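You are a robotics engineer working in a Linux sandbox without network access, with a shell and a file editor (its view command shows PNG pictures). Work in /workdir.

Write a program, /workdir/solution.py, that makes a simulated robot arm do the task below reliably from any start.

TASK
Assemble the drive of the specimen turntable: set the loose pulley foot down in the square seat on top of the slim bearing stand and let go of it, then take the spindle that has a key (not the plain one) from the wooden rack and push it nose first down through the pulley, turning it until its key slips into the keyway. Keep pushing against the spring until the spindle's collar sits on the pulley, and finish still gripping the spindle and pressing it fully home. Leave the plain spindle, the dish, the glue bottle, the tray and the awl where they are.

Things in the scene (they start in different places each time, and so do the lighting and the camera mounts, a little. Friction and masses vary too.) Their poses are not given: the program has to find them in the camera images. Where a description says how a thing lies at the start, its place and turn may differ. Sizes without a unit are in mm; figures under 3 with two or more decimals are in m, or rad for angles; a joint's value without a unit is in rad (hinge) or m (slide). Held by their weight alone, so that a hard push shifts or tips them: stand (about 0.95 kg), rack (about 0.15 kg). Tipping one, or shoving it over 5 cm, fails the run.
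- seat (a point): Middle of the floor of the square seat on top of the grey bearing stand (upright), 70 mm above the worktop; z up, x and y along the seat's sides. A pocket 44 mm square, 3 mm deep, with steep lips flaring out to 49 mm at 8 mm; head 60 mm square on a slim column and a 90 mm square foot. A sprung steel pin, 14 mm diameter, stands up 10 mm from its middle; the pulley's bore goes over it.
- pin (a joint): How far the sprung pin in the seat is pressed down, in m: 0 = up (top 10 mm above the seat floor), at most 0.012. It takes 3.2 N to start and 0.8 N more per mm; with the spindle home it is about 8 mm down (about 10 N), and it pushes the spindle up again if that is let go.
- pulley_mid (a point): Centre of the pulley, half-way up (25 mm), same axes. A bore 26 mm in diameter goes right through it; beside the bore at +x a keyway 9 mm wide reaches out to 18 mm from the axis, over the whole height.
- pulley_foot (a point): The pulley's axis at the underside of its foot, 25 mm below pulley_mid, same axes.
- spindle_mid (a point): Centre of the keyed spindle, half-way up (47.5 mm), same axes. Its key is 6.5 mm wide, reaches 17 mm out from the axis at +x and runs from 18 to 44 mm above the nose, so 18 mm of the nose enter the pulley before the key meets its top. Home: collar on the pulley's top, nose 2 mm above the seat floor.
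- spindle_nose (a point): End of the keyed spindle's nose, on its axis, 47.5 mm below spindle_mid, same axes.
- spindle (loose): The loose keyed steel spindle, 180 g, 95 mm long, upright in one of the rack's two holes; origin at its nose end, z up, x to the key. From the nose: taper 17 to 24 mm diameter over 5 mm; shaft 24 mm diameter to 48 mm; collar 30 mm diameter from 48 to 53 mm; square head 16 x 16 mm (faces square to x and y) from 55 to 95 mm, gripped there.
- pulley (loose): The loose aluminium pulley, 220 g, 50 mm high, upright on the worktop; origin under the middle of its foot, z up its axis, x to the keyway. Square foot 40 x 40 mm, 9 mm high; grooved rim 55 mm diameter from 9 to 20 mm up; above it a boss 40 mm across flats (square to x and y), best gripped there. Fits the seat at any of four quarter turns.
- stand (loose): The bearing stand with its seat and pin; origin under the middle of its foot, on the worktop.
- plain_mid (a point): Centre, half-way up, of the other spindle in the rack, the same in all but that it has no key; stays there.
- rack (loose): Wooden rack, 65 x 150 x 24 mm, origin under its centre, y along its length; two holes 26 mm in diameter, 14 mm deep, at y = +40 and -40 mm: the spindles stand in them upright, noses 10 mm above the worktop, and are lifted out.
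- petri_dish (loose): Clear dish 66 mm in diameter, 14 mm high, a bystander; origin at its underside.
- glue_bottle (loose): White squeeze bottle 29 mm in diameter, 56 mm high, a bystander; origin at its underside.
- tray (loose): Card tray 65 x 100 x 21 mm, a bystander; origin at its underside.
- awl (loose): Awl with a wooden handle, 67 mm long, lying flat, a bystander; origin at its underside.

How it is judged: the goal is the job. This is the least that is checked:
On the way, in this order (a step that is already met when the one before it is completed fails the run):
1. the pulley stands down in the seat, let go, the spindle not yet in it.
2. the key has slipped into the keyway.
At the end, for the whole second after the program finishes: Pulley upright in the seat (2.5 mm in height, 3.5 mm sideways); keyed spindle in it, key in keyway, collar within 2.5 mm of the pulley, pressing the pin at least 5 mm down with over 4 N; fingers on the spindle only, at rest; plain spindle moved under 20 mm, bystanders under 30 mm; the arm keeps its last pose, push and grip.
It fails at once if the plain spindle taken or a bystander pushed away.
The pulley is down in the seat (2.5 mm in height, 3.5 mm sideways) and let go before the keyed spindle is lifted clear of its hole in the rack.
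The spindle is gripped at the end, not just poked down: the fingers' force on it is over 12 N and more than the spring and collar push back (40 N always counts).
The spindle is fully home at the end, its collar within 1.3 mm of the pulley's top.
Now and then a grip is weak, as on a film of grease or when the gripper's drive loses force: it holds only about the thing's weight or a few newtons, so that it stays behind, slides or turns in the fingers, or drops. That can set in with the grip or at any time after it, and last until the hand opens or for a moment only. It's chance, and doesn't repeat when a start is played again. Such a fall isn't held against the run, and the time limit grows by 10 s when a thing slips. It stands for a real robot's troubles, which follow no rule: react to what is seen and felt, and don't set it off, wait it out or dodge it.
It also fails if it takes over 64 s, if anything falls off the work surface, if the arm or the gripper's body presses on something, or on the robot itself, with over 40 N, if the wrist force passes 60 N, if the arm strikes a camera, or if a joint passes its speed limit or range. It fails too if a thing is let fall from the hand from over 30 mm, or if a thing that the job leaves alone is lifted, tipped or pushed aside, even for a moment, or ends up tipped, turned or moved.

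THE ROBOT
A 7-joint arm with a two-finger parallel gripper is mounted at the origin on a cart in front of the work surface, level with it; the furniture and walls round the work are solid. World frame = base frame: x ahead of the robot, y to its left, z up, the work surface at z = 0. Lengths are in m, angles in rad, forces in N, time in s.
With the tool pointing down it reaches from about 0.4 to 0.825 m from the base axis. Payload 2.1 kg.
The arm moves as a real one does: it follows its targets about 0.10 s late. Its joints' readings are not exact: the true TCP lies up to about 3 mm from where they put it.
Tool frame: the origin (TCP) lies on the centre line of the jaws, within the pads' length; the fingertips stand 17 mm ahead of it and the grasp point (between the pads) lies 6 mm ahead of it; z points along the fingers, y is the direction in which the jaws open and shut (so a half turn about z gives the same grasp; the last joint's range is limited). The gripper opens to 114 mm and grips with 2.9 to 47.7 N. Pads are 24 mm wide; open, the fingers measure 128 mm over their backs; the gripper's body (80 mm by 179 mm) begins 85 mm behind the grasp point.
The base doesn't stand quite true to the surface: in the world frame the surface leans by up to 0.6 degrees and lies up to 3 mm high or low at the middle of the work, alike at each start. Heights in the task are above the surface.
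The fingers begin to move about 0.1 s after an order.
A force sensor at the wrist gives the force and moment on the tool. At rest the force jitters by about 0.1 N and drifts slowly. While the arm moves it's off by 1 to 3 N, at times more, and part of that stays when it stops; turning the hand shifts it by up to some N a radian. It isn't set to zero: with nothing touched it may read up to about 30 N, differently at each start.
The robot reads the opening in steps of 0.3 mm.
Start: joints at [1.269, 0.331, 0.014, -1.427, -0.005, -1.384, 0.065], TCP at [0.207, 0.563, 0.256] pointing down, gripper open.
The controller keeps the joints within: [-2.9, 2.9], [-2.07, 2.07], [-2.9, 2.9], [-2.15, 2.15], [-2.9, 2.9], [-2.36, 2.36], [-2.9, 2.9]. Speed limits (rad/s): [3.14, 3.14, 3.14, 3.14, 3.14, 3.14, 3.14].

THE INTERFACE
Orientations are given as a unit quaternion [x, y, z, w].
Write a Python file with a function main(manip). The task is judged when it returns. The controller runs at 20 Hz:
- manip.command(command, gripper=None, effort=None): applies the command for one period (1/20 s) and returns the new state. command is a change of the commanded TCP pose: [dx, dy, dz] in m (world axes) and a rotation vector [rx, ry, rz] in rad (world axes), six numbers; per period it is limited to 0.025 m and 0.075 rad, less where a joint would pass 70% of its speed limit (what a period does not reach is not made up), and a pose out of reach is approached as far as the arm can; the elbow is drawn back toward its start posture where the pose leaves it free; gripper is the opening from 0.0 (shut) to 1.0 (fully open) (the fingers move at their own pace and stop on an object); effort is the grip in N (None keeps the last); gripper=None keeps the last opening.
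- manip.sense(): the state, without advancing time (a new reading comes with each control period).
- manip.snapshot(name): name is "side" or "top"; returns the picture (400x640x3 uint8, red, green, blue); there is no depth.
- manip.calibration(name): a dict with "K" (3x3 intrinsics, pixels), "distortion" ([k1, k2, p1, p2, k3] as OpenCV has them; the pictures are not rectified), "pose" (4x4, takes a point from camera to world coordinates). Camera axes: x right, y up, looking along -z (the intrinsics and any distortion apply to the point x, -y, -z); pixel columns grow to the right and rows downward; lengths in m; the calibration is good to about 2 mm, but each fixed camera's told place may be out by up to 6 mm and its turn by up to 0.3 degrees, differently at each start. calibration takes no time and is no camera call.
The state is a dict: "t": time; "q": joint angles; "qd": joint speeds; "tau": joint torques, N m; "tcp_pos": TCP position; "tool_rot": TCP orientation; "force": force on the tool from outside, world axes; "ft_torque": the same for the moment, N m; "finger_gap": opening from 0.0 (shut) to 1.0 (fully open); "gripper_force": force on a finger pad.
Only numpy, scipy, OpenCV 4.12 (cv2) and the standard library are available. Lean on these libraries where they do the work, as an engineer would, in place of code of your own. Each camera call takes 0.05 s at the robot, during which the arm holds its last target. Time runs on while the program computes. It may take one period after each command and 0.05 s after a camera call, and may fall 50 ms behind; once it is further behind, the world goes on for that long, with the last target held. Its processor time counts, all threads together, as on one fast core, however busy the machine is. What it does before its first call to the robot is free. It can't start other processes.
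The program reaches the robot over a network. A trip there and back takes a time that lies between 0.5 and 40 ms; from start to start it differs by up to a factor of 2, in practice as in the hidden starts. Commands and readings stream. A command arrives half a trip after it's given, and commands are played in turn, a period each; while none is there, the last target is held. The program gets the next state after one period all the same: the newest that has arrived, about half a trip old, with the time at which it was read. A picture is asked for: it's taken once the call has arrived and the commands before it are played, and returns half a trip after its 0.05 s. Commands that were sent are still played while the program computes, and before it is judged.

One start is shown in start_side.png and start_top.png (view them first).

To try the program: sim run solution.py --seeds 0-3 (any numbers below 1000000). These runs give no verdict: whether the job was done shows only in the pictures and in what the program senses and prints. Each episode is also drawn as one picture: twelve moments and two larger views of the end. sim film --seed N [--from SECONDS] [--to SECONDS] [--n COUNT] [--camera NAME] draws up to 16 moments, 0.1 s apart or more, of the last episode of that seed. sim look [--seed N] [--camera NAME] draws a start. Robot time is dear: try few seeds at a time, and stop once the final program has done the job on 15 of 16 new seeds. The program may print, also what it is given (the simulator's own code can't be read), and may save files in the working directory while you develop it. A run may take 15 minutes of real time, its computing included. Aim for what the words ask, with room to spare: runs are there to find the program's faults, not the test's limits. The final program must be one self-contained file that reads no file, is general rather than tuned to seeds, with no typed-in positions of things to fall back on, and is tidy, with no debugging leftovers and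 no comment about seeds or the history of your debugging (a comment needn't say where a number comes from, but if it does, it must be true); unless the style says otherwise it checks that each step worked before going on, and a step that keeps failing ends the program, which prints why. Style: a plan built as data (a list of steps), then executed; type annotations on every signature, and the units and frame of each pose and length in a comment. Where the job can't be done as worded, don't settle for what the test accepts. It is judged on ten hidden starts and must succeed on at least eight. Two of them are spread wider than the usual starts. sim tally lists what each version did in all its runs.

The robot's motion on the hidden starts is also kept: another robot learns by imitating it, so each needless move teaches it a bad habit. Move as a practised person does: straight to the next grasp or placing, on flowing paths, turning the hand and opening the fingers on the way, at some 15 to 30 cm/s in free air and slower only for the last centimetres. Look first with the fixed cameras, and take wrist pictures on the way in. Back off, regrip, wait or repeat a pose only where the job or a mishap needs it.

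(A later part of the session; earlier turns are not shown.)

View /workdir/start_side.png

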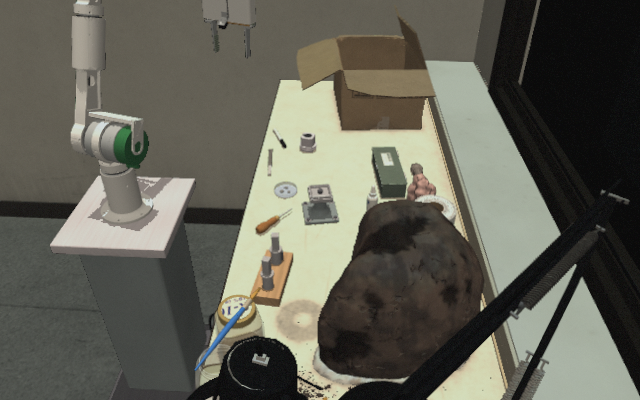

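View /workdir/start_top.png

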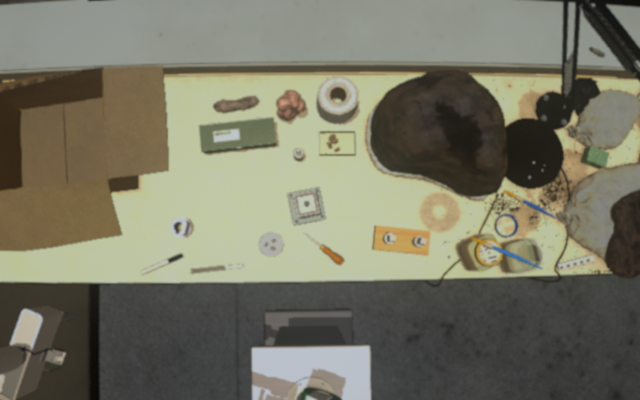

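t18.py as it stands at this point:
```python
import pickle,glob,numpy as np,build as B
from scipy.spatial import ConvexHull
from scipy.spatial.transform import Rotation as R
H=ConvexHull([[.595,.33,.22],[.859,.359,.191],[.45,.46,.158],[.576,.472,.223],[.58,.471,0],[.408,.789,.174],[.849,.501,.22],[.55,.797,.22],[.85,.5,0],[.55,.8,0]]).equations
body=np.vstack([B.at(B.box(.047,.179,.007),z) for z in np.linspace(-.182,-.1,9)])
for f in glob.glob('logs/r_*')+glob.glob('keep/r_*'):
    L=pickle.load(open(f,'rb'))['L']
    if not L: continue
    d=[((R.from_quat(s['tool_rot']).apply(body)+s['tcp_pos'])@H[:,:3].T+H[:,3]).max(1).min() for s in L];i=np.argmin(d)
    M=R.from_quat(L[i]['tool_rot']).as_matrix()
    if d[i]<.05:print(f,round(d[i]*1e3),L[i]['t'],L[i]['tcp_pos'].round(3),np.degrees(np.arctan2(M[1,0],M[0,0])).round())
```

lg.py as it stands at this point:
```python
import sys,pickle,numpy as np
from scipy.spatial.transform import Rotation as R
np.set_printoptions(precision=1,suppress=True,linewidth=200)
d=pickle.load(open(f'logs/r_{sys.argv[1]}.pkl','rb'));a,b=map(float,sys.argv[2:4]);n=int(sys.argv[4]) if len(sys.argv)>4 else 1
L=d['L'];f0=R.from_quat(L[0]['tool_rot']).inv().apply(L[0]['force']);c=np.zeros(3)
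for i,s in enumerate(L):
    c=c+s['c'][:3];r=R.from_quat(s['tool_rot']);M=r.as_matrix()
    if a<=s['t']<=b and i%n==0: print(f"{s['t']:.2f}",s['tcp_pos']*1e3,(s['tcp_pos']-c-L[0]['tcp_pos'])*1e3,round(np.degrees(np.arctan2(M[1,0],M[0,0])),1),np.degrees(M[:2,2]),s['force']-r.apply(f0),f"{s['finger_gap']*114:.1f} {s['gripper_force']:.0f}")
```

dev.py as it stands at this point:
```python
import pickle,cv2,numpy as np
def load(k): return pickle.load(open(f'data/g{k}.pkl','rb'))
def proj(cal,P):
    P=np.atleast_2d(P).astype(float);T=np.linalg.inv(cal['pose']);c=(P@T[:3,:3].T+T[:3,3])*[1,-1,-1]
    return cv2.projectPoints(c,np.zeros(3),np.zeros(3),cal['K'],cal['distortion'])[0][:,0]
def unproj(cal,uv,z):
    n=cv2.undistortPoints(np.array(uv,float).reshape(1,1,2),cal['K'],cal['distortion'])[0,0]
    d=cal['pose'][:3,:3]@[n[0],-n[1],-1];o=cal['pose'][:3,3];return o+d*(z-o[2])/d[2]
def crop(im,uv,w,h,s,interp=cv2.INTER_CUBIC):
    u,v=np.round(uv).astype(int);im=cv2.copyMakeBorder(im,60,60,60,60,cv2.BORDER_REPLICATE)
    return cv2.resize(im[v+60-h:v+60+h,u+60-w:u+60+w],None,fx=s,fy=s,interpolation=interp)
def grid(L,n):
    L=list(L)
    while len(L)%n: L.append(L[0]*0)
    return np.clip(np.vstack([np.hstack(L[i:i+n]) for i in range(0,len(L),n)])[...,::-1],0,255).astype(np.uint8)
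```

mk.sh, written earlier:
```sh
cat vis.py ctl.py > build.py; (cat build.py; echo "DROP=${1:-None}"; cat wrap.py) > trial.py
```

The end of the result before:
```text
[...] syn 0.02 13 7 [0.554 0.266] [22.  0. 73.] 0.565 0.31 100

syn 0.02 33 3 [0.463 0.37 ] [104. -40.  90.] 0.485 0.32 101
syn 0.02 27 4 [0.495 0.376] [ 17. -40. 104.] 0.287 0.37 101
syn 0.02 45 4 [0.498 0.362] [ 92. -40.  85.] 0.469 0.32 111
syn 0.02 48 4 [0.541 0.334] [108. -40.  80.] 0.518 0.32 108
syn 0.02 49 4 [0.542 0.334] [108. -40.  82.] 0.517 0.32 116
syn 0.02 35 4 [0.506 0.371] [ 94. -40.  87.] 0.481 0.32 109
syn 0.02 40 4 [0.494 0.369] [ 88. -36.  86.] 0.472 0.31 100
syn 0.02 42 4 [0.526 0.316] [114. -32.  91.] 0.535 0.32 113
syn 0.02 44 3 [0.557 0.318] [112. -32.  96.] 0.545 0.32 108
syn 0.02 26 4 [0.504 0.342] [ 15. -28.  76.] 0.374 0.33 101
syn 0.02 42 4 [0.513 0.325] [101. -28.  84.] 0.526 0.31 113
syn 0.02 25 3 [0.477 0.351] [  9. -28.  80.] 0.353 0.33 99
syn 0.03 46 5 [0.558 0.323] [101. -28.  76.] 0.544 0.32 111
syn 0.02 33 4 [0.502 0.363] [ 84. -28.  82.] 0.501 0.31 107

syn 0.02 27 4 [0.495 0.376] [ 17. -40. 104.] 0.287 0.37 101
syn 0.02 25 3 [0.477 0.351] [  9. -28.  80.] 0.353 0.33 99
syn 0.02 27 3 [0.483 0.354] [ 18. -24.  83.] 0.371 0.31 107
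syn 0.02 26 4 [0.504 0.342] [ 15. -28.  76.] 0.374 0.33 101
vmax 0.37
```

```bash
cd /workdir && python - <<'E'
def rep(a,b):
    global s
    assert s.count(a)==1,(s.count(a),a)
    s=s.replace(a,b)
s=open('ctl.py').read()
rep('''WRIST_BACK, WRIST_REACH = 0.35, (0.415, 0.80)  # m: wrist behind the TCP; its range from the base axis''','''WRIST_REACH = (0.415, 0.80)  # m from the base axis
WRIST_BACK = 0.50  # m from the TCP's goal to the wrist, when the hand is drawn back along its axis''')
rep('CARTON_MARGIN = 0.016','CARTON_MARGIN = 0.018')
rep('''        arrive = Clearance(tcp[2] + 0.15, 0.02, True) if tight else Clearance(tcp[2] + 0.1, 0.025)''','''        arrive = Clearance(FLAPS[1] + 0.04, 0.06, True) if tight else Clearance(tcp[2] + 0.1, 0.025)''')
open('ctl.py','w').write(s)
E
sh mk.sh; OMP_NUM_THREADS=1 python t20.py
```

```text
real 207 tilted 23 hit 0 <8 0
real 2 12 6 [0.569 0.244] [ 16.   0. -15.] 0.582 0.31 103
real 252 12 7 [0.491 0.311] [82.  0.  3.] 0.565 0.3 106
real 167 17 -33 [0.585 0.287] [ 90.   0. -13.] 0.602 0.31 116
real 271 17 6 [0.536 0.306] [82. -4. 82.] 0.575 0.31 100
real 103 20 6 [0.5   0.314] [ 86.  -8. 102.] 0.484 0.31 115
real 138 20 3 [0.468 0.316] [101.  -8.  15.] 0.52 0.3 111
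real 183 20 6 [0.593 0.295] [87. -4. 75.] 0.587 0.31 109
real 231 20 7 [0.442 0.333] [90.  0. 87.] 0.549 0.3 103
real 261 20 5 [0.568 0.275] [100.   0.  80.] 0.548 0.31 115
real 100 21 6 [0.441 0.354] [75.  0. 74.] 0.567 0.29 100
real 240 21 4 [0.514 0.295] [18. -4. -2.] 0.503 0.31 103
real 258 21 6 [0.513 0.361] [ 62. -12.  86.] 0.505 0.3 101

real 105 35 3 [0.539 0.319] [-75.  32.   0.] 0.603 0.31 117
real 148 25 4 [0.457 0.377] [  5. -28. -85.] 0.443 0.3 98
real 157 30 3 [0.532 0.317] [  18.  -24. -100.] 0.443 0.3 116
real 164 41 3 [0.542 0.336] [ 86. -24.  79.] 0.506 0.31 106
real 110 39 6 [0.566 0.307] [102. -20.  -1.] 0.515 0.31 120
real 181 34 4 [0.519 0.334] [ 86. -20.  93.] 0.531 0.31 106
real 123 32 3 [0.488 0.319] [ 12. -16.  80.] 0.435 0.3 102
real 6 35 4 [0.466 0.339] [ 21. -12. -94.] 0.45 0.29 112
real 121 27 4 [0.472 0.342] [ 83. -12.   3.] 0.456 0.3 112
real 197 29 3 [0.473 0.378] [ 37. -12.  92.] 0.519 0.29 104
real 258 21 6 [0.513 0.361] [ 62. -12.  86.] 0.505 0.3 101
real 30 23 6 [0.523 0.309] [88. -8. 93.] 0.518 0.31 110
real 103 20 6 [0.5   0.314] [ 86.  -8. 102.] 0.484 0.31 115
real 138 20 3 [0.468 0.316] [101.  -8.  15.] 0.52 0.3 111

real 115 149 30 [0.408 0.108] [61.  0. 11.] 0.424 0.32 101
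real 144 163 -48 [0.416 0.084] [85.  0. 76.] 0.425 0.32 96
real 123 32 3 [0.488 0.319] [ 12. -16.  80.] 0.435 0.3 102
real 11 37 7 [0.557 0.264] [41.  0. 73.] 0.436 0.31 117
vmax 0.33
syn 621 tilted 208 hit 0 <8 0
syn 0.02 8 3 [0.495 0.376] [ 17. -28. 104.] 0.375 0.3 106
syn 0.03 13 2 [0.567 0.295] [ 84.   0. 102.] 0.465 0.31 119
syn 0.01 13 9 [0.605 0.241] [ 34.   0. -77.] 0.51 0.32 125
syn 0.01 14 2 [0.603 0.221] [20.  0. -9.] 0.487 0.32 110
syn 0.02 14 6 [0.548 0.311] [61.  0.  3.] 0.507 0.31 104
syn 0.02 14 7 [0.551 0.299] [82.  0. 95.] 0.59 0.31 111
syn 0.02 14 -32 [0.575 0.298] [76.  0. 98.] 0.509 0.31 120
syn 0.02 14 6 [0.483 0.305] [89.  0. -6.] 0.554 0.3 111
syn 0.02 15 2 [0.523 0.321] [63.  0.  2.] 0.579 0.31 117
syn 0.02 16 4 [0.461 0.334] [ 79.   0. -14.] 0.534 0.3 107
syn 0.02 16 7 [0.548 0.298] [81.  0.  4.] 0.541 0.31 110
syn 0.02 16 7 [0.558 0.3  ] [67.  0. 87.] 0.604 0.31 113

syn 0.02 44 3 [0.504 0.342] [105. -40.  76.] 0.504 0.34 114
syn 0.02 33 3 [0.463 0.37 ] [104. -40.  90.] 0.491 0.34 105
syn 0.03 45 4 [0.498 0.362] [ 92. -40.  85.] 0.473 0.34 115
syn 0.02 48 4 [0.541 0.334] [108. -40.  80.] 0.524 0.34 112
syn 0.02 49 4 [0.542 0.334] [108. -40.  82.] 0.523 0.34 120
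syn 0.02 35 4 [0.506 0.371] [ 94. -40.  87.] 0.485 0.34 113
syn 0.02 52 4 [0.557 0.318] [112. -36.  96.] 0.542 0.32 112
syn 0.02 39 3 [0.494 0.369] [ 88. -36.  86.] 0.476 0.32 103
syn 0.02 41 3 [0.526 0.316] [114. -32.  91.] 0.535 0.32 116
syn 0.02 38 4 [0.477 0.351] [ 99. -32.  80.] 0.495 0.31 111
syn 0.02 43 3 [0.502 0.363] [ 84. -32.  82.] 0.487 0.31 111
syn 0.02 42 4 [0.513 0.325] [101. -28.  84.] 0.532 0.31 117
syn 0.02 8 3 [0.495 0.376] [ 17. -28. 104.] 0.375 0.3 106
syn 0.02 47 4 [0.556 0.322] [101. -28.  78.] 0.507 0.32 118

syn 0.02 27 4 [0.483 0.354] [ 18. -24.  83.] 0.371 0.31 110
syn 0.02 8 3 [0.495 0.376] [ 17. -28. 104.] 0.375 0.3 106
syn 0.02 28 5 [0.511 0.336] [ 19. -24.  94.] 0.39 0.3 102
syn 0.02 25 4 [0.477 0.36 ] [ 17. -24.  86.] 0.398 0.29 101
vmax 0.34
```

```bash
cd /workdir && sim run trial.py --seeds 30,164,105,157 2>&1; python t18.py
```

```text
seed 30: ran (21.63 s, 1.25 s of it while the program computed)
  peaks (forces smoothed over 0.04 s; joint_speed as a share of its limit): {'wrist_N': 14.9, 'joint_speed': 0.59}
  printed:
    log 0b54c
    DBG pulley [0.35, 0.39] [0.96, 0.8] 1.02
    DBG key [(-47, 1, 22), (31, 0, -57), (44, 1, 112)] 78 18
    DBG seat 7.4 [ 0.4   0.12 10.81]
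    7.7 s, seat the pulley: the pulley has slid in the fingers or is not down.
    DBG seated 0.660347334467523 [np.float64(0.0032538278932193587), np.float64(0.0029885600909556253)] 0.35552394099671136
    DBG home -0.6 0.007796363028715281 [-0.65  0.63 16.06] 46.006588339587324
    The spring gave 7.8 mm up to the stop; pushing with 16 N, gripping with 46 N.
    Done: the spindle is held fully home.
seed 164: ran (17.19 s, 1.12 s of it while the program computed)
  peaks (forces smoothed over 0.04 s; joint_speed as a share of its limit): {'wrist_N': 14.89, 'joint_speed': 0.41}
  printed:
    log 03ccf
    DBG pulley [0.24, 0.2] [0.91, 0.91] 1.38
    DBG key [(-31, 0, 32), (30, 0, -58), (47, 1, 104)] 78 22
    DBG seat -0.3 [-1.85 -0.11  9.81]
    DBG home 0.7 0.007615792819345518 [-1.28  0.47 14.53] 45.982763157226145
    The spring gave 7.6 mm up to the stop; pushing with 15 N, gripping with 46 N.
    Done: the spindle is held fully home.
seed 105: ran (31.42 s, 3.66 s of it while the program computed)
  peaks (forces smoothed over 0.04 s; joint_speed as a share of its limit): {'wrist_N': 19.91, 'joint_speed': 0.81}
  printed:
    log 87af7
    DBG pulley [0.19, 0.21] [0.87, 0.88] 1.36
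    DBG key [(-113, 1, 6), (23, 0, -59), (63, 1, 96)] 136 0
    DBG seat 7.8 [-1.29 -0.68  8.61]
    7.0 s, seat the pulley: the pulley has slid in the fingers or is not down.
    DBG seated 0.2363650857293439 [np.float64(0.00828030549538182), np.float64(0.01662217975870736)] 0.9468952579259309
    DBG pulley [0.28, 0.34] [0.69, 0.79] 0.85
    13.7 s, grip the pulley: the jaws shut to 51 mm, not on the pulley's flats.
    DBG seated 0.234331439791162 [np.float64(0.009095271100557622), np.float64(0.016541835757336084)] 0.8999417612402932
    DBG pulley [0.33, 0.37] [0.7, 0.79] 0.8
    20.3 s, grip the pulley: the jaws shut to 52 mm, not on the pulley's flats.
    DBG seated 0.25914933899477177 [np.float64(0.009066758886999066), np.float64(0.017066972322033865)] 0.9285375646837424
    DBG pulley [0.29, 0.34] [0.71, 0.77] 0.85
    26.8 s, grip the pulley: the jaws shut to 53 mm, not on the pulley's flats.
    DBG seated 0.274673056783832 [np.float64(0.009011439753706408), np.float64(0.018056123470789366)] 0.9174711019385043
    DBG pulley [0.31, 0.35] [0.7, 0.77] 0.82
    Giving up: 'reach for the pulley' was tried 4 times.
seed 157: ran (18.32 s, 1.05 s of it while the program computed)
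  peaks (forces smoothed over 0.04 s; joint_speed as a share of its limit): {'wrist_N': 13.98, 'joint_speed': 0.57}
  printed:
    log 33168
    DBG pulley [0.21, 0.22] [0.94, 0.91] 1.42
    DBG key [(-99, 1, 27), (39, 1, -63), (50, 0, -68)] 149 40
    DBG seat -0.2 [-0.26 -0.3   5.58]
    DBG home -0.8 0.007826789455919969 [-1.8   0.61 13.79] 45.75243014842272
    The spring gave 7.8 mm up to the stop; pushing with 14 N, gripping with 46 N.
    Done: the spindle is held fully home.
seed 30 drawn, picture: /workdir/pics/film_66_30.png
seed 105 drawn, picture: /workdir/pics/film_66_105.png
seed 157 drawn, picture: /workdir/pics/film_66_157.png
seed 164 drawn, picture: /workdir/pics/film_66_164.png
4 run
logs/r_798b2.pkl 15 3.2167 [0.47  0.338 0.055] 21.0
logs/r_8ac0b.pkl 13 4.0417 [0.571 0.245 0.05 ] 16.0
logs/r_33168.pkl 27 5.0083 [0.528 0.318 0.071] 18.0
logs/r_08dfe.pkl 45 4.8667 [0.481 0.308 0.095] 44.0
logs/r_e94d5.pkl 30 4.3667 [0.436 0.346 0.053] 70.0
logs/r_fb914.pkl 41 4.825 [0.472 0.304 0.069] 63.0
logs/r_87af7.pkl 0 27.5667 [0.513 0.316 0.096] 83.0
logs/r_e67f6.pkl 34 3.65 [0.469 0.289 0.048] 13.0
logs/r_1b27b.pkl 15 5.0833 [0.521 0.321 0.048] 64.0
logs/r_a97b8.pkl 36 3.1833 [0.53  0.273 0.139] 76.0
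logs/r_18587.pkl 48 4.6333 [0.468 0.28  0.073] 24.0
logs/r_03ccf.pkl 33 5.575 [0.54  0.322 0.093] 81.0
logs/r_0b54c.pkl 22 5.175 [0.524 0.312 0.051] 89.0
keep/r_18587.pkl 48 4.6333 [0.468 0.28  0.073] 24.0
```

```bash
cd /workdir && python lg.py 0b54c 3.5 8.2 2; echo; python lg.py 87af7 3.3 8 2; python - <<'E'
import pickle,numpy as np
np.set_printoptions(precision=2,suppress=True,linewidth=200)
for n in('87af7','0b54c'):
  L=pickle.load(open(f'/workdir/logs/r_{n}.pkl','rb'))['L']
  for s in L[:130:6]:print(round(s['t'],2),s['q'],s['qd'])
E
```

View /workdir/pics/film_66_105.png

```text
3.52 [523.3 286.1 135.4] [ 2.  -8.1 29. ] 88.5 [ 0.6 12.1] [ 0.3 -1.1  2. ] 70.1 0
3.62 [522.7 292.5 111.5] [ 1.3 -6.2 25.9] 88.6 [ 0.5 12.1] [-1.4  0.4  1.2] 70.1 0
3.73 [522.4 297.5  91. ] [ 0.9 -4.7 21.8] 88.7 [ 0.5 12.1] [-2.8  1.7  1.9] 70.1 0
3.83 [522.7 300.7  75.2] [ 1.1 -3.8 17.1] 88.6 [ 0.5 12.1] [-2.5  0.1  2.7] 70.1 0
3.92 [523.3 303.4  64.1] [ 1.6 -2.4 12.1] 88.6 [ 0.5 12.1] [-3.2  0.   2.4] 70.1 0
4.03 [523.6 305.   57.8] [ 1.9 -1.2  7.9] 88.6 [ 0.6 12.2] [-2.4  0.2  1.8] 70.1 0
4.12 [523.9 305.6  55.5] [ 2.2 -0.7  5.7] 88.5 [ 0.6 12.2] [-3.1  0.6  1.4] 70.1 0
4.22 [524.2 305.6  55. ] [ 2.6 -0.7  5.2] 88.5 [ 0.6 12.2] [-2.8  1.   1.9] 70.1 0
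4.42 [524.3 305.6  54.3] [ 5.1 -1.7  9.4] 88.4 [ 0.6 12.2] [-2.3  0.6  2.1] 70.1 0
4.53 [523.3 305.6  50.4] [ 2.9 -4.9  7.4] 88.3 [ 0.4 12. ] [-1.8  0.3  1.5] 67.2 0
4.62 [522.8 307.1  46.5] [ 1.8 -5.   4.6] 88.2 [ 0.2 11.8] [-2.6  0.6  1.6] 56.0 0
4.72 [521.9 309.3  45.1] [ 0.9 -2.8  3.1] 88.4 [ 0.1 11.8] [-2.7  0.8  1.2] 52.6 0
4.83 [522.2 311.7  45.3] [ 1.2 -0.4  3.3] 88.2 [ 0.3 11.9] [-2.2  0.8  1. ] 43.6 0
4.92 [521.6 312.6  45.4] [0.6 0.5 3.4] 88.9 [ 0.1 11.8] [-3.3  0.7  2. ] 39.9 46
5.03 [522.2 312.7  45.4] [-1.7 -1.  -1.4] 88.8 [ 0.2 11.8] [-2.1  1.1  0.1] 39.9 46
5.12 [524.1 312.7  48.3] [ 0.5  0.4 -3.2] 88.7 [ 0.3 11.9] [-1.4  0.5 -1.6] 39.9 46
5.22 [524.4 311.3  54.9] [ 1.3  1.5 -7.1] 88.6 [ 0.3 11.9] [-3.   0.6 -1. ] 39.9 46
5.33 [524.5 308.5  67. ] [  1.9   2.4 -10.6] 88.6 [ 0.4 12. ] [-3.   1.4 -1.9] 39.9 46
5.42 [524.4 305.5  83.8] [  2.4   3.8 -12.2] 88.6 [ 0.4 12. ] [-1.8  0.3 -0.1] 39.9 46
5.53 [523.8 301.9 102.5] [  2.5   7.7 -11.8] 88.7 [ 0.4 12. ] [-1.5  1.6 -3.1] 39.9 46
5.62 [522.8 294.5 120.7] [ 2.8 13.9 -8.9] 88.8 [ 0.3 12.1] [-3.4  1.3 -1. ] 39.9 46
5.72 [521.9 280.5 135.8] [ 3.6 18.  -3.9] 89.0 [ 0.3 12.1] [-3.8 -0.7  0.2] 39.9 46
5.83 [523.4 262.  147.4] [ 6.6 20.9  2.8] 89.3 [ 0.6 12.1] [-3.   1.7  0. ] 39.9 46
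5.92 [521.8 239.8 151.9] [ 6.9 22.7  6.6] 89.7 [ 0.5 12. ] [-2.6  2.  -0.4] 39.9 46
6.03 [520.  215.1 152.7] [ 7.  24.6  7.4] 90.1 [ 0.4 12. ] [-4.5 -0.7  0.8] 39.9 46
6.12 [518.1 188.1 152.6] [ 7.2 25.7  7.3] 90.5 [ 0.3 12. ] [-2.2 -1.   0.2] 39.9 46
6.22 [516.1 159.7 152.6] [ 7.4 25.8  7.3] 91.0 [ 0.2 12. ] [-1.8  0.2 -1. ] 39.9 46
6.33 [514.2 130.3 152.5] [ 7.6 24.5  7.2] 91.5 [ 0.1 11.8] [-1.9  0.4 -1.3] 39.9 46
6.42 [512.4 100.7 152.4] [ 7.7 21.2  7.1] 92.1 [-0.  11.6] [-3.3  1.  -1.5] 39.9 46
6.53 [510.7  73.  152.1] [ 7.8 17.1  8.8] 92.3 [-0.  11.5] [-1.5  1.  -1.2] 39.9 46
6.62 [510.7  49.4 150.5] [ 9.2 13.4 13. ] 92.7 [ 0.3 11.5] [-4.2  0.4 -2. ] 39.9 46
6.72 [509.3  29.8 145.8] [ 8.9  8.9 16. ] 93.0 [ 0.3 11.5] [-3.  -1.7 -0.4] 39.9 46
6.83 [507.9  15.1 138.5] [ 8.3  3.6 14.8] 93.3 [ 0.2 11.4] [-2.2 -0.5  0.4] 39.9 46
6.92 [506.    7.  132.2] [ 6.6 -1.9 10.8] 93.3 [ 0.  11.6] [-4.3 -0.3 -1.7] 39.9 46
7.03 [504.3   4.9 128.8] [ 4.8 -4.   7.5] 93.3 [-0.2 11.7] [-3.7  0.  -0.4] 39.9 46
7.12 [503.6   6.7 127.6] [ 4.1 -2.2  7.2] 93.4 [-0.4 11.8] [-3.8  0.6 -0.1] 39.9 46
7.22 [503.1   8.4 125.9] [ 3.7 -0.5  7.2] 93.5 [-0.5 11.9] [-3.5  0.4 -0.4] 39.9 46
7.33 [502.6  10.  123.6] [3.2 1.1 6.8] 93.6 [-0.6 11.9] [-3.3  0.3  0.1] 39.9 46
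7.42 [502.5  10.6 121.8] [3.1 1.6 6.8] 93.5 [-0.7 12.1] [-3.3 -0.2  3.3] 39.9 46
7.53 [502.5  10.3 121.6] [3.  1.4 7.4] 93.3 [-0.7 12.3] [-2.8  0.2  7. ] 39.9 46
7.62 [502.5  10.4 121.5] [3.1 1.4 5.4] 93.3 [-0.7 12.2] [-3.5  0.1 10.2] 39.9 46
7.72 [502.6  10.4 121.5] [ 2.6 -0.8  4.7] 93.3 [-0.8 12.2] [-3.1  0.1  9.2] 39.9 46
7.83 [502.6  10.4 121.5] [ 2.6 -0.7  4.8] 93.2 [-0.8 12.2] [-3.1 -0.2  8.5] 39.9 46
7.92 [503.    9.5 120.4] [ 3.  -1.6  3.6] 93.2 [-0.7 11.9] [-3.9  0.4  2.2] 48.2 0
8.03 [503.   10.6 120. ] [ 1.3 -0.5  1.1] 93.2 [-0.7 12. ] [-3.3  0.3  1.6] 61.2 0
8.12 [502.5  11.  121.5] [-0.7  0.3 -1.3] 93.3 [-0.8 12. ] [-4.1  0.2  2.2] 68.9 0

3.31 [530.9 311.7  94.7] [-4.3 -7.8 21.9] 15.3 [22.6  5.9] [ 3.5 -1.3  1.3] 70.1 0
3.41 [536.8 312.3  77.1] [-3.4 -8.6 16.1] 15.3 [22.5  5.8] [2.2 1.2 1.1] 70.1 0
3.51 [541.6 314.4  65.4] [-1.4 -7.3 11.1] 15.5 [22.6  5.9] [1.6 0.6 1.5] 70.1 0
3.61 [544.8 317.4  59.3] [ 0.8 -4.6  7.4] 15.7 [22.6  6. ] [2.6 1.  0.3] 70.1 0
3.71 [546.1 319.3  57. ] [ 2.  -2.7  5.4] 15.8 [22.7  6.1] [2.4 0.8 0.2] 70.1 0
3.81 [546.5 320.5  56.7] [ 2.3 -1.6  5. ] 15.9 [22.7  6.2] [2.2 0.4 0.1] 70.1 0
4.02 [546.6 321.4  56.4] [ 5.2 -1.7  9.8] 16.0 [22.7  6.3] [1.9 0.5 0.7] 70.1 0
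4.12 [545.9 323.9  53.9] [7.5 0.5 9.2] 16.2 [22.7  6.6] [2.1 0.3 0.4] 67.2 0
4.22 [542.3 324.   50.6] [5.5 0.4 6.8] 16.2 [22.5  6.6] [ 1.9 -0.2  0.2] 56.0 0
4.32 [539.6 325.2  49. ] [2.8 1.6 5.2] 16.3 [22.4  6.6] [2.2 1.  0.6] 52.6 0
4.42 [539.  325.4  48.8] [2.1 1.8 4.9] 16.4 [22.4  6.6] [ 3.  -0.2  0.7] 43.6 0
4.52 [539.7 323.9  48.7] [2.9 0.3 4.9] 16.3 [22.4  6.6] [2.6 0.5 0.9] 39.9 46
4.62 [539.6 323.8  48.7] [ 0.2 -1.4  0. ] 16.3 [22.4  6.5] [ 3.1  1.1 -0.2] 39.9 46
4.72 [538.4 322.7  49.1] [ 1.6 -1.7 -4.2] 16.2 [22.3  6.4] [ 2.8  0.7 -2.4] 39.9 46
4.82 [537.8 321.6  56.1] [ 6.1 -1.1 -7.8] 16.1 [22.4  6.4] [ 2.3  1.6 -2.7] 39.9 46
4.92 [533.8 320.7  69.1] [  9.3   0.1 -10.3] 16.1 [22.5  6.5] [ 1.   0.3 -2.3] 39.9 46
5.02 [526.5 319.1  85.8] [ 10.6   1.2 -12.1] 16.1 [22.5  6.5] [ 2.9  0.9 -2.2] 39.9 46
5.12 [517.7 317.  104.5] [ 10.5   5.3 -11.9] 16.4 [22.5  6.7] [ 3.   2.9 -3.9] 39.9 46
5.22 [508.7 311.9 123.1] [ 8.5 11.8 -8.8] 18.2 [22.3  7.4] [ 2.2  3.2 -2.2] 39.9 46
5.32 [502.1 299.6 138.3] [ 6.1 15.1 -4.2] 21.6 [21.8  8.7] [ 0.6  1.  -2.6] 39.9 46
5.42 [498.5 283.5 148.2] [ 3.4 17.4  0.5] 26.5 [20.9 10.5] [-0.6 -0.3 -2.4] 39.9 46
5.52 [497.9 266.8 152.3] [ 1.8 21.3  3.8] 31.8 [19.9 12.3] [-0.6 -0.8 -0.5] 39.9 46
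5.62 [498.4 251.2 152.7] [ 0.9 28.   4.2] 37.2 [18.6 14. ] [ 1.9  0.7 -3.2] 39.9 46
5.72 [497.2 234.4 150.3] [-1.7 34.3  1.8] 42.5 [16.9 15.5] [ 1.8  0.7 -3.7] 39.9 46
5.82 [497.3 217.5 150.3] [-3.  40.1  1.8] 48.2 [15.2 17.1] [ 0.8  0.4 -2.7] 39.9 46
5.92 [498.9 198.8 150.8] [-2.8 42.8  2.7] 54.8 [13.3 18.4] [ 0.9  1.1 -2. ] 39.9 46
6.02 [500.6 178.5 150. ] [-2.5 41.8  5.5] 62.0 [11.  19.8] [-1.3  0.1 -1.4] 39.9 46
6.12 [502.6 158.8 146.1] [-1.5 37.9  8.6] 68.4 [ 8.8 20.9] [ 0.3 -0.5 -1.5] 39.9 46
6.22 [504.1 140.9 139.1] [-0.7 31.7  9.1] 73.6 [ 6.8 21.6] [-0.6 -1.1 -3.1] 39.9 46
6.32 [504.7 129.8 131.9] [-0.3 27.   6.4] 77.5 [ 5.3 22. ] [-0.4 -1.5 -2.9] 39.9 46
6.42 [506.5 125.1 127.8] [ 1.5 23.2  3.2] 79.5 [ 4.8 22.2] [ 0.2 -0.4 -1.7] 39.9 46
6.52 [505.8 125.8 127.2] [ 0.9 23.9  2.7] 79.8 [ 4.5 22.5] [-0.7 -1.6 -2.2] 39.9 46
6.62 [505.9 128.1 127.2] [ 1.  26.2  4.5] 79.9 [ 4.3 22.6] [-0.4 -1.9 -1.5] 39.9 46
6.72 [506.1 130.1 126.1] [ 1.1 28.1  5.2] 80.0 [ 4.2 22.8] [-0.5 -1.6 -1.4] 39.9 46
6.82 [506.7 130.8 125.4] [ 1.7 28.9  6.3] 79.9 [ 4.2 22.9] [-0.5 -1.7  2.6] 39.9 46
6.92 [506.8 130.6 125.3] [ 1.9 28.7  5.8] 79.8 [ 4.1 23.1] [-1.4 -0.9  5.3] 39.9 46
7.02 [507.3 130.7 125.2] [ 2.4 28.8  5.5] 79.2 [ 4.2 23.1] [-1.8 -1.5  7.1] 39.9 46
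7.12 [508.7 131.4 125.1] [ 3.9 -0.3  4.7] 78.3 [ 4.5 22.8] [-3.2 -5.  13.6] 39.9 46
7.22 [511.3 151.5 124.4] [ 6.4 19.9  4. ] 79.0 [ 4.8 22.8] [ 1.6 -1.2  0.7] 42.8 0
7.32 [506.3 159.4 122.7] [ 1.5 27.8  2.3] 79.9 [ 4.  22.9] [ 0.8 -1.1 -0.2] 54.6 0
7.42 [507.6 156.7 122.5] [-0.6 24.5 -2.6] 79.0 [ 4.3 22.8] [-0.1 -1.4  0.5] 66.9 0
7.52 [506.9 158.7 125. ] [-0.9 28.7 -4.1] 79.4 [ 4.2 22.9] [-0.4 -0.9  0.7] 69.5 0
7.62 [505.7 158.1 130.9] [-1.6 32.6 -7.6] 79.7 [ 4.  22.9] [-0.3 -1.7  0.2] 70.1 0
7.72 [505.1 154.4 141.9] [ -1.4  35.5 -11.5] 79.8 [ 3.9 23. ] [-0.7 -1.1 -1.2] 70.1 0
7.82 [505.7 147.3 157.6] [  2.8  33.5 -14.7] 79.7 [ 4.1 22.9] [-1.  -1.  -1.1] 70.1 0
7.92 [503.7 139.5 176.9] [  7.6  27.7 -16.4] 79.5 [ 4.4 22.5] [ 1.6 -0.5  0.4] 70.1 0
1.11 [ 1.27  0.33  0.02 -1.43 -0.   -1.38  0.07] [ 0.   -0.   -0.   -0.   -0.01  0.01  0.01]
1.41 [ 1.26  0.3  -0.01 -1.46 -0.   -1.36  0.09] [-0.09 -0.26 -0.18 -0.2   0.02  0.13  0.13]
1.71 [ 1.23  0.2  -0.08 -1.56 -0.   -1.29  0.15] [-0.13 -0.33 -0.26 -0.43 -0.04  0.38  0.29]
2.01 [ 1.19  0.11 -0.16 -1.69 -0.04 -1.16  0.26] [-0.16 -0.29 -0.27 -0.39 -0.19  0.4   0.4 ]
2.31 [ 1.13  0.04 -0.23 -1.78 -0.11 -1.05  0.4 ] [-0.19 -0.16 -0.21 -0.27 -0.28  0.37  0.46]
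2.61 [ 1.07  0.03 -0.28 -1.86 -0.19 -0.91  0.52] [-0.23  0.17 -0.14 -0.23 -0.18  0.56  0.3 ]
2.91 [ 1.    0.14 -0.31 -1.91 -0.2  -0.72  0.56] [-0.24  0.51  0.06 -0.11  0.1   0.65 -0.02]
3.21 [ 0.93  0.3  -0.29 -1.93 -0.16 -0.55  0.53] [-0.22  0.48  0.1   0.    0.1   0.49 -0.09]
3.51 [ 0.89  0.4  -0.26 -1.93 -0.14 -0.44  0.51] [-0.07  0.2   0.06  0.04  0.02  0.2  -0.04]
3.81 [ 0.88  0.42 -0.25 -1.92 -0.14 -0.42  0.51] [-0.    0.01  0.01  0.01 -0.    0.01 -0.  ]
4.22 [ 0.88  0.43 -0.25 -1.93 -0.14 -0.41  0.51] [ 0.04  0.    0.   -0.07  0.    0.04  0.04]
4.52 [ 0.88  0.43 -0.25 -1.93 -0.14 -0.4   0.51] [ 0.    0.   -0.01 -0.   -0.    0.    0.01]
4.82 [ 0.89  0.41 -0.25 -1.93 -0.14 -0.42  0.52] [ 0.06 -0.2  -0.06 -0.   -0.03 -0.18  0.03]
5.12 [ 0.93  0.31 -0.27 -1.94 -0.16 -0.51  0.53] [ 0.11 -0.46 -0.   -0.06 -0.02 -0.36 -0.1 ]
5.42 [ 0.82  0.16 -0.22 -1.99 -0.04 -0.58  0.18] [-0.73 -0.36  0.23 -0.12  0.85 -0.13 -2.06]
5.72 [ 0.6   0.12 -0.18 -2.    0.24 -0.65 -0.48] [-0.71  0.01  0.07  0.03  0.91 -0.41 -2.18]
6.02 [ 0.38  0.15 -0.17 -1.94  0.45 -0.82 -1.14] [-0.73  0.24  0.01  0.26  0.49 -0.7  -1.99]
6.32 [ 0.22  0.23 -0.16 -1.89  0.52 -0.96 -1.57] [-0.31  0.19  0.1   0.08  0.06 -0.17 -0.74]
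6.62 [ 0.18  0.25 -0.13 -1.88  0.53 -0.98 -1.63] [-0.03  0.02  0.06 -0.    0.02 -0.   -0.  ]
6.92 [ 0.17  0.25 -0.12 -1.88  0.54 -0.98 -1.63] [-0.05 -0.    0.04 -0.    0.   -0.    0.04]
7.22 [ 0.19  0.25 -0.09 -1.88  0.53 -0.94 -1.57] [ 0.29  0.02  0.13 -0.05  0.26 -0.06 -0.08]
7.52 [ 0.2   0.25 -0.08 -1.89  0.52 -0.95 -1.56] [ 0.02 -0.05  0.02  0.04 -0.03 -0.08  0.01]
1.23 [ 1.27  0.33  0.02 -1.43 -0.   -1.38  0.07] [ 0.   -0.   -0.    0.   -0.01  0.    0.  ]
1.52 [ 1.26  0.31  0.01 -1.45 -0.01 -1.38  0.03] [-0.16 -0.18 -0.09 -0.08 -0.01 -0.01 -0.33]
1.82 [ 1.19  0.25 -0.03 -1.5   0.01 -1.35 -0.12] [-0.3  -0.19 -0.14 -0.25  0.07  0.15 -0.63]
2.12 [ 1.08  0.2  -0.08 -1.56  0.04 -1.31 -0.34] [-0.43 -0.14 -0.18 -0.17  0.14  0.14 -0.88]
2.42 [ 0.93  0.18 -0.13 -1.59  0.09 -1.28 -0.63] [-0.52  0.   -0.17 -0.    0.22  0.06 -0.95]
2.73 [ 0.77  0.19 -0.17 -1.58  0.16 -1.27 -0.9 ] [-0.55  0.12 -0.08  0.11  0.23 -0.   -0.84]
3.02 [ 0.64  0.25 -0.18 -1.56  0.22 -1.25 -1.12] [-0.36  0.23  0.01 -0.    0.16  0.24 -0.54]
3.33 [ 0.57  0.32 -0.16 -1.61  0.26 -1.13 -1.22] [-0.08  0.26  0.11 -0.26  0.08  0.51 -0.15]
3.62 [ 0.56  0.4  -0.12 -1.68  0.28 -0.98 -1.24] [ 0.    0.26  0.12 -0.18  0.05  0.44 -0.04]
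3.92 [ 0.56  0.46 -0.09 -1.72  0.29 -0.88 -1.25] [-0.04  0.11  0.08 -0.05  0.    0.18  0.  ]
4.22 [ 0.54  0.47 -0.07 -1.72  0.29 -0.86 -1.24] [-0.04 -0.    0.05 -0.01 -0.03  0.01  0.02]
4.62 [ 0.54  0.48 -0.06 -1.73  0.28 -0.85 -1.23] [-0.    0.05  0.05 -0.   -0.03  0.03  0.05]
4.92 [ 0.54  0.48 -0.04 -1.72  0.27 -0.85 -1.22] [-0.03 -0.    0.03  0.   -0.01 -0.    0.06]
5.22 [ 0.53  0.47 -0.04 -1.72  0.26 -0.87 -1.21] [-0.04 -0.13  0.01  0.03 -0.04 -0.17  0.04]
5.53 [ 0.51  0.4  -0.04 -1.69  0.24 -0.96 -1.2 ] [-0.07 -0.25 -0.    0.11 -0.04 -0.36  0.  ]
5.83 [ 0.46  0.33 -0.05 -1.69  0.24 -1.04 -1.26] [-0.27 -0.21 -0.08 -0.1   0.03 -0.18 -0.37]
6.12 [ 0.36  0.28 -0.08 -1.74  0.25 -1.07 -1.41] [-0.39 -0.13 -0.12 -0.17  0.05 -0.08 -0.61]
6.42 [ 0.24  0.26 -0.12 -1.77  0.26 -1.1  -1.6 ] [-0.44 -0.04 -0.12 -0.06  0.07 -0.12 -0.61]
6.72 [ 0.12  0.26 -0.14 -1.79  0.27 -1.11 -1.76] [-0.31  0.08 -0.04 -0.08  0.03  0.07 -0.42]
7.03 [ 0.07  0.28 -0.14 -1.81  0.27 -1.09 -1.82] [-0.04  0.01  0.05 -0.03  0.02  0.   -0.02]
7.33 [ 0.06  0.28 -0.13 -1.82  0.28 -1.09 -1.83] [-0.04  0.02  0.05 -0.03  0.04  0.04 -0.  ]
7.62 [ 0.05  0.28 -0.11 -1.82  0.28 -1.09 -1.82] [-0.01 -0.    0.04  0.   -0.04 -0.    0.02]
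```

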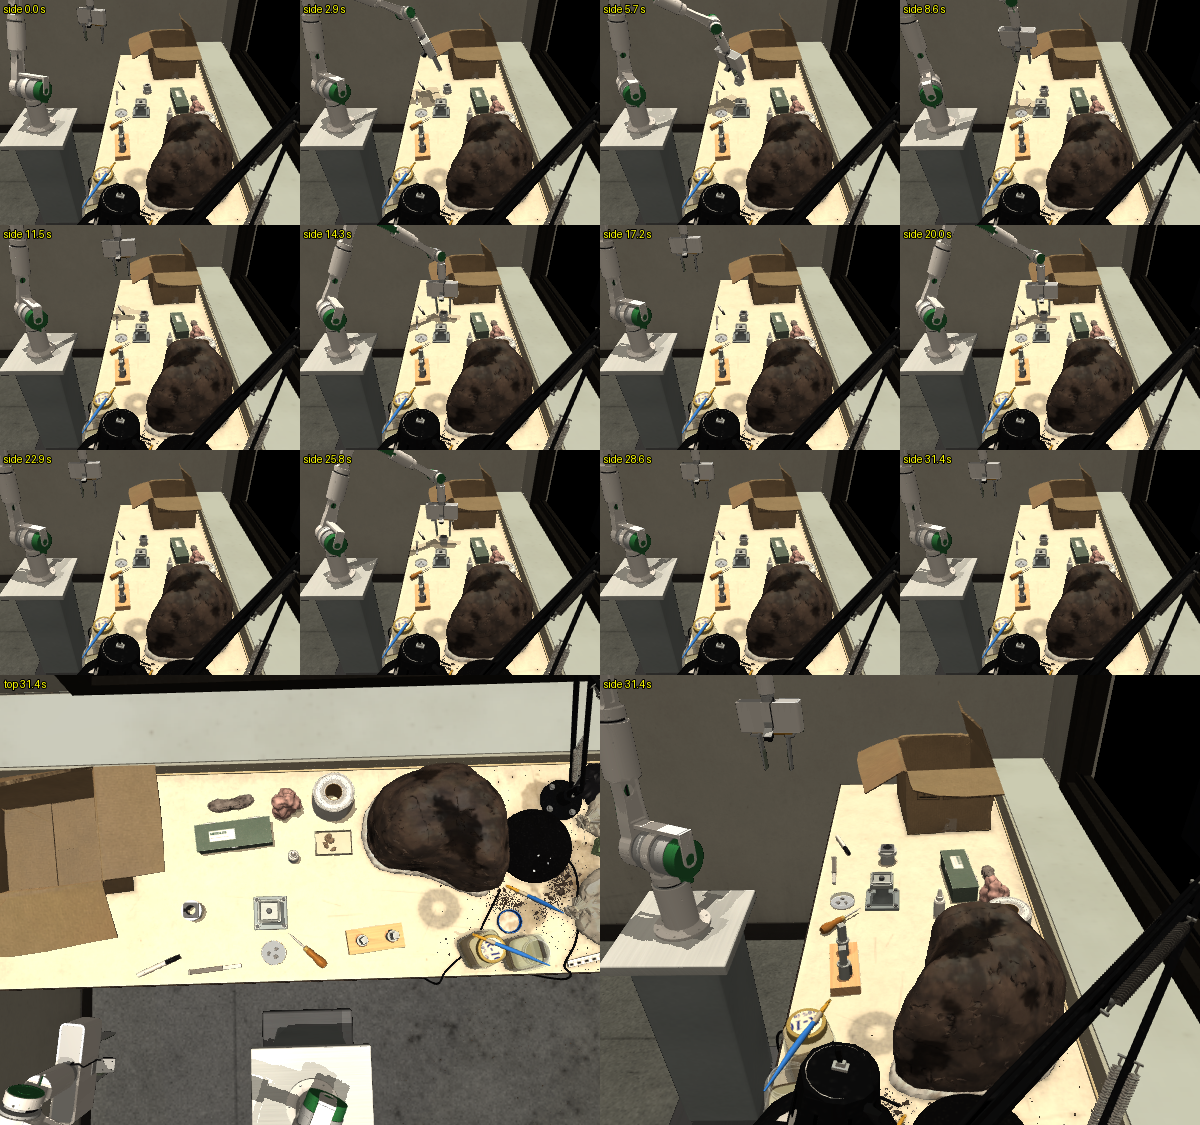

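```bash
cd /workdir && python lg.py 0b54c 18.5 22 6; cat > t21.py <<'E'
import sys,pickle,io,contextlib,numpy as np,build as B,cv2,stub
from dev import *
from scipy.spatial.transform import Rotation as R
np.set_printoptions(precision=1,suppress=True,linewidth=200)
A=[]
for n in sys.argv[1:]:
    d=pickle.load(open(f'logs/r_{n}.pkl','rb'));P=d['P']
    class M:
        i=-1
        def sense(s): return P[0][1]
        def calibration(s,n): return d['cal'][n]
        def snapshot(s,n): s.i+=1;return P[s.i][2]
    m=M();j=B.Job(m)
    with contextlib.redirect_stdout(io.StringIO()): j.find_parts()
    show=lambda t:print(n,t,{k:v*1e3 for k,v in j.survey.places.items()},j.survey.errors)
    show('first')
    while m.i+3<len(P):
        v=j.look();t=P[m.i][1]['t'];s=[x for x in d['L'] if x['t']>t][0]
        if s['tcp_pos'][2]>.2: continue
        so=B.hand_solids(s['tcp_pos'],R.from_quat(s['tool_rot']),s['finger_gap']*.114)
        j.survey.add_hand(v,s['tcp_pos'],R.from_quat(s['tool_rot']),s['finger_gap']*.114);show(round(t,1));sh=[B.hand_shift(w,so) for w in v];print('   shifts',*sh)
        if len(j.survey.hands)==1:
          for w,h in zip(v,sh):
            c=w.camera.project(s['tcp_pos']+(0,0,.1))[0].round();im=crop(w.image.astype(np.uint8),c,50,50,5).copy()
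            for q in so: cv2.polylines(im,[cv2.convexHull(((w.camera.project(q)+h-c+50.5)*5-.5).astype(np.int32))],True,(255,0,0),1)
            A.append(im)
    print('end tcp',d['L'][-1]['tcp_pos']*1e3)
cv2.imwrite('pics/s.png',grid(A,4))
E
python t21.py 0b54c 03ccf 33168 e94d5
```

View /workdir/pics/s.png

```text
18.52 [504.2   4.5 173.2] [ 2.6 -0.5  6.8] 2.9 [ 0.1 -0.6] [10.3 -3.  -1.5] 16.4 46
18.82 [504.2   4.4 165.1] [ 2.6 -0.6  7.7] 2.9 [ 0.1 -0.6] [10.2 -3.1 -2.4] 16.4 46
19.12 [504.2   4.4 155.9] [ 2.6 -0.6  6.8] 3.0 [ 0.1 -0.6] [10.2 -2.6  0.7] 16.4 46
19.43 [504.2   4.4 152. ] [ 2.6 -0.6  6.9] 2.9 [ 0.1 -0.6] [ 9.9 -2.3  4.4] 16.4 46
19.73 [504.2   4.4 148.8] [ 2.6 -0.6  7.2] 2.9 [ 0.1 -0.6] [ 9.8 -2.   6.7] 16.4 46
20.02 [504.5   4.3 148.1] [ 2.9 -0.8  8.3] 3.2 [ 0.1 -0.6] [ 7.7 -2.2 14.7] 16.4 46
0b54c first {'stand': array([500.3,   2.5]), 'spindle': array([ 443.6, -254.9]), 'pulley': array([521.7, 306.3])} [ 0.5  0.2  0.1  0.1 -0.6  0.2 -0.5 -0.2 -0.2 -0.2  0.3  0.3  0.1  0.   0. ]
0b54c 4.3 {'stand': array([502.1,   7.1]), 'spindle': array([ 445.2, -250.8]), 'pulley': array([523.6, 311.4])} [ 0.7  0.9  0.5  0.8 -0.9  0.1 -0.2  0.3  0.   0.   0.3  0.  -0.3  0.1  0.2]
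   shifts [2.9 2. ] [0.3 0.2]
0b54c 14.0 {'stand': array([502.9,   6.1]), 'spindle': array([ 446.2, -251.9]), 'pulley': array([524. , 310.5])} [ 0.8  0.8  0.6  0.6 -1.   0.5  0.2 -0.2 -0.3  0.3 -0.1  0.5 -0.4  0.1  0.4]
   shifts [1.7 2.9] [ 0.  -0.3]
end tcp [504.5   4.3 148.2]
03ccf first {'stand': array([528.5,  91.1]), 'spindle': array([ 451.5, -109.1]), 'pulley': array([546. , 331.9])} [ 0.6  0.4 -0.1  0.4 -0.6 -0.5 -0.6 -0.4 -0.2 -0.   0.3  1.   0.1 -0.1 -0.5]
03ccf 4.4 {'stand': array([525.6,  94.6]), 'spindle': array([ 448.7, -105.8]), 'pulley': array([543. , 335.6])} [ 0.2  0.9  0.2  0.9 -0.1 -0.4 -1.  -0.1 -0.   0.2  0.4  1.6  0.1 -0.1 -0.3]
   shifts [2.6 2.4] [3.2 0.3]
03ccf 8.0 {'stand': array([526.1,  94.4]), 'spindle': array([ 449.2, -106. ]), 'pulley': array([543.6, 335.4])} [ 0.4  0.8  0.2  1.  -0.1 -0.4 -0.9 -0.   0.1  0.1  0.2  1.6  0.3 -0.1 -0.3]
   shifts [-3.9  1.2] [3.  0.5]
03ccf 10.4 {'stand': array([526.1,  94.7]), 'spindle': array([ 449.1, -105.7]), 'pulley': array([543.6, 335.6])} [ 0.3  0.8  0.2  1.  -0.2 -0.5 -0.7  0.2  0.1  0.1  0.3  1.7  0.3 -0.1 -0.3]
   shifts [ 2.4 -0.9] [2.9 0.5]
end tcp [525.4  96.4 149.6]
33168 first {'stand': array([508.9, -48. ]), 'spindle': array([ 468.8, -334.7]), 'pulley': array([532. , 311.2])} [ 0.2  0.8 -0.5  0.9 -0.1  0.2 -0.2 -0.8 -0.2 -0.   0.   0.   0.2 -0.1 -0.8]
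33168 4.0 {'stand': array([509.8, -41.6]), 'spindle': array([ 469.5, -328.6]), 'pulley': array([533., 318.])} [ 0.2  1.7  0.   2.  -0.3  0.2  0.1 -0.3  0.4  0.6  0.1 -0.2  0.6 -0.1 -0.2]
   shifts [4.8 0.3] [-0.3  1.2]
33168 8.5 {'stand': array([510.5, -42.5]), 'spindle': array([ 470.3, -329.8]), 'pulley': array([533.5, 317.3])} [ 0.2  1.6  0.1  1.8 -0.5  0.4  0.5 -0.5 -0.   0.6  0.1  0.   0.  -0.  -0.3]
   shifts [4.5 0.9] [-0.7  0.3]
33168 11.2 {'stand': array([511.1, -42.4]), 'spindle': array([ 471.3, -329.7]), 'pulley': array([533.7, 317.4])} [ 0.3  1.7 -0.   1.7 -0.5  0.8  0.9 -0.6 -0.2  0.8 -0.3  0.5 -0.3  0.  -0.1]
   shifts [4.8 1.7] [-1.2  0. ]
end tcp [509.8 -41.9 148. ]
e94d5 first {'stand': array([573.7, 116.8]), 'spindle': array([506. , -66.9]), 'pulley': array([431.9, 343.7])} [ 0.4 -0.5  0.2 -0.5 -0.4  0.4 -0.4  0.5  0.4  0.5  0.3 -0.2 -0.2  0.1  0.2]
e94d5 3.5 {'stand': array([576.5, 117.9]), 'spindle': array([508.5, -65.9]), 'pulley': array([434.7, 345. ])} [ 0.7 -0.3  0.3 -0.3 -0.8  0.2  0.   0.6  0.4  0.6  0.1 -0.6 -0.3  0.1  0.2]
   shifts [-0.6  2. ] [-0.7  1.4]
e94d5 7.2 {'stand': array([577.3, 118. ]), 'spindle': array([509.5, -65.9]), 'pulley': array([435.4, 345. ])} [ 0.9 -0.3  0.4 -0.3 -1.   0.4  0.4  0.4  0.7  0.5 -0.1 -0.4 -0.2  0.1  0.2]
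   shifts [-0.7  2.7] [-1.3  1.7]
e94d5 9.5 {'stand': array([578.1, 118.3]), 'spindle': array([510.4, -65.5]), 'pulley': array([436. , 345.2])} [ 1.  -0.3  0.3 -0.3 -1.1  0.7  0.8  0.8  0.8  0.3 -0.2 -0.1  0.1  0.1  0.1]
   shifts [-0.6  3.5] [-1.6  2.1]
end tcp [576.2 117.9 149.8]
```

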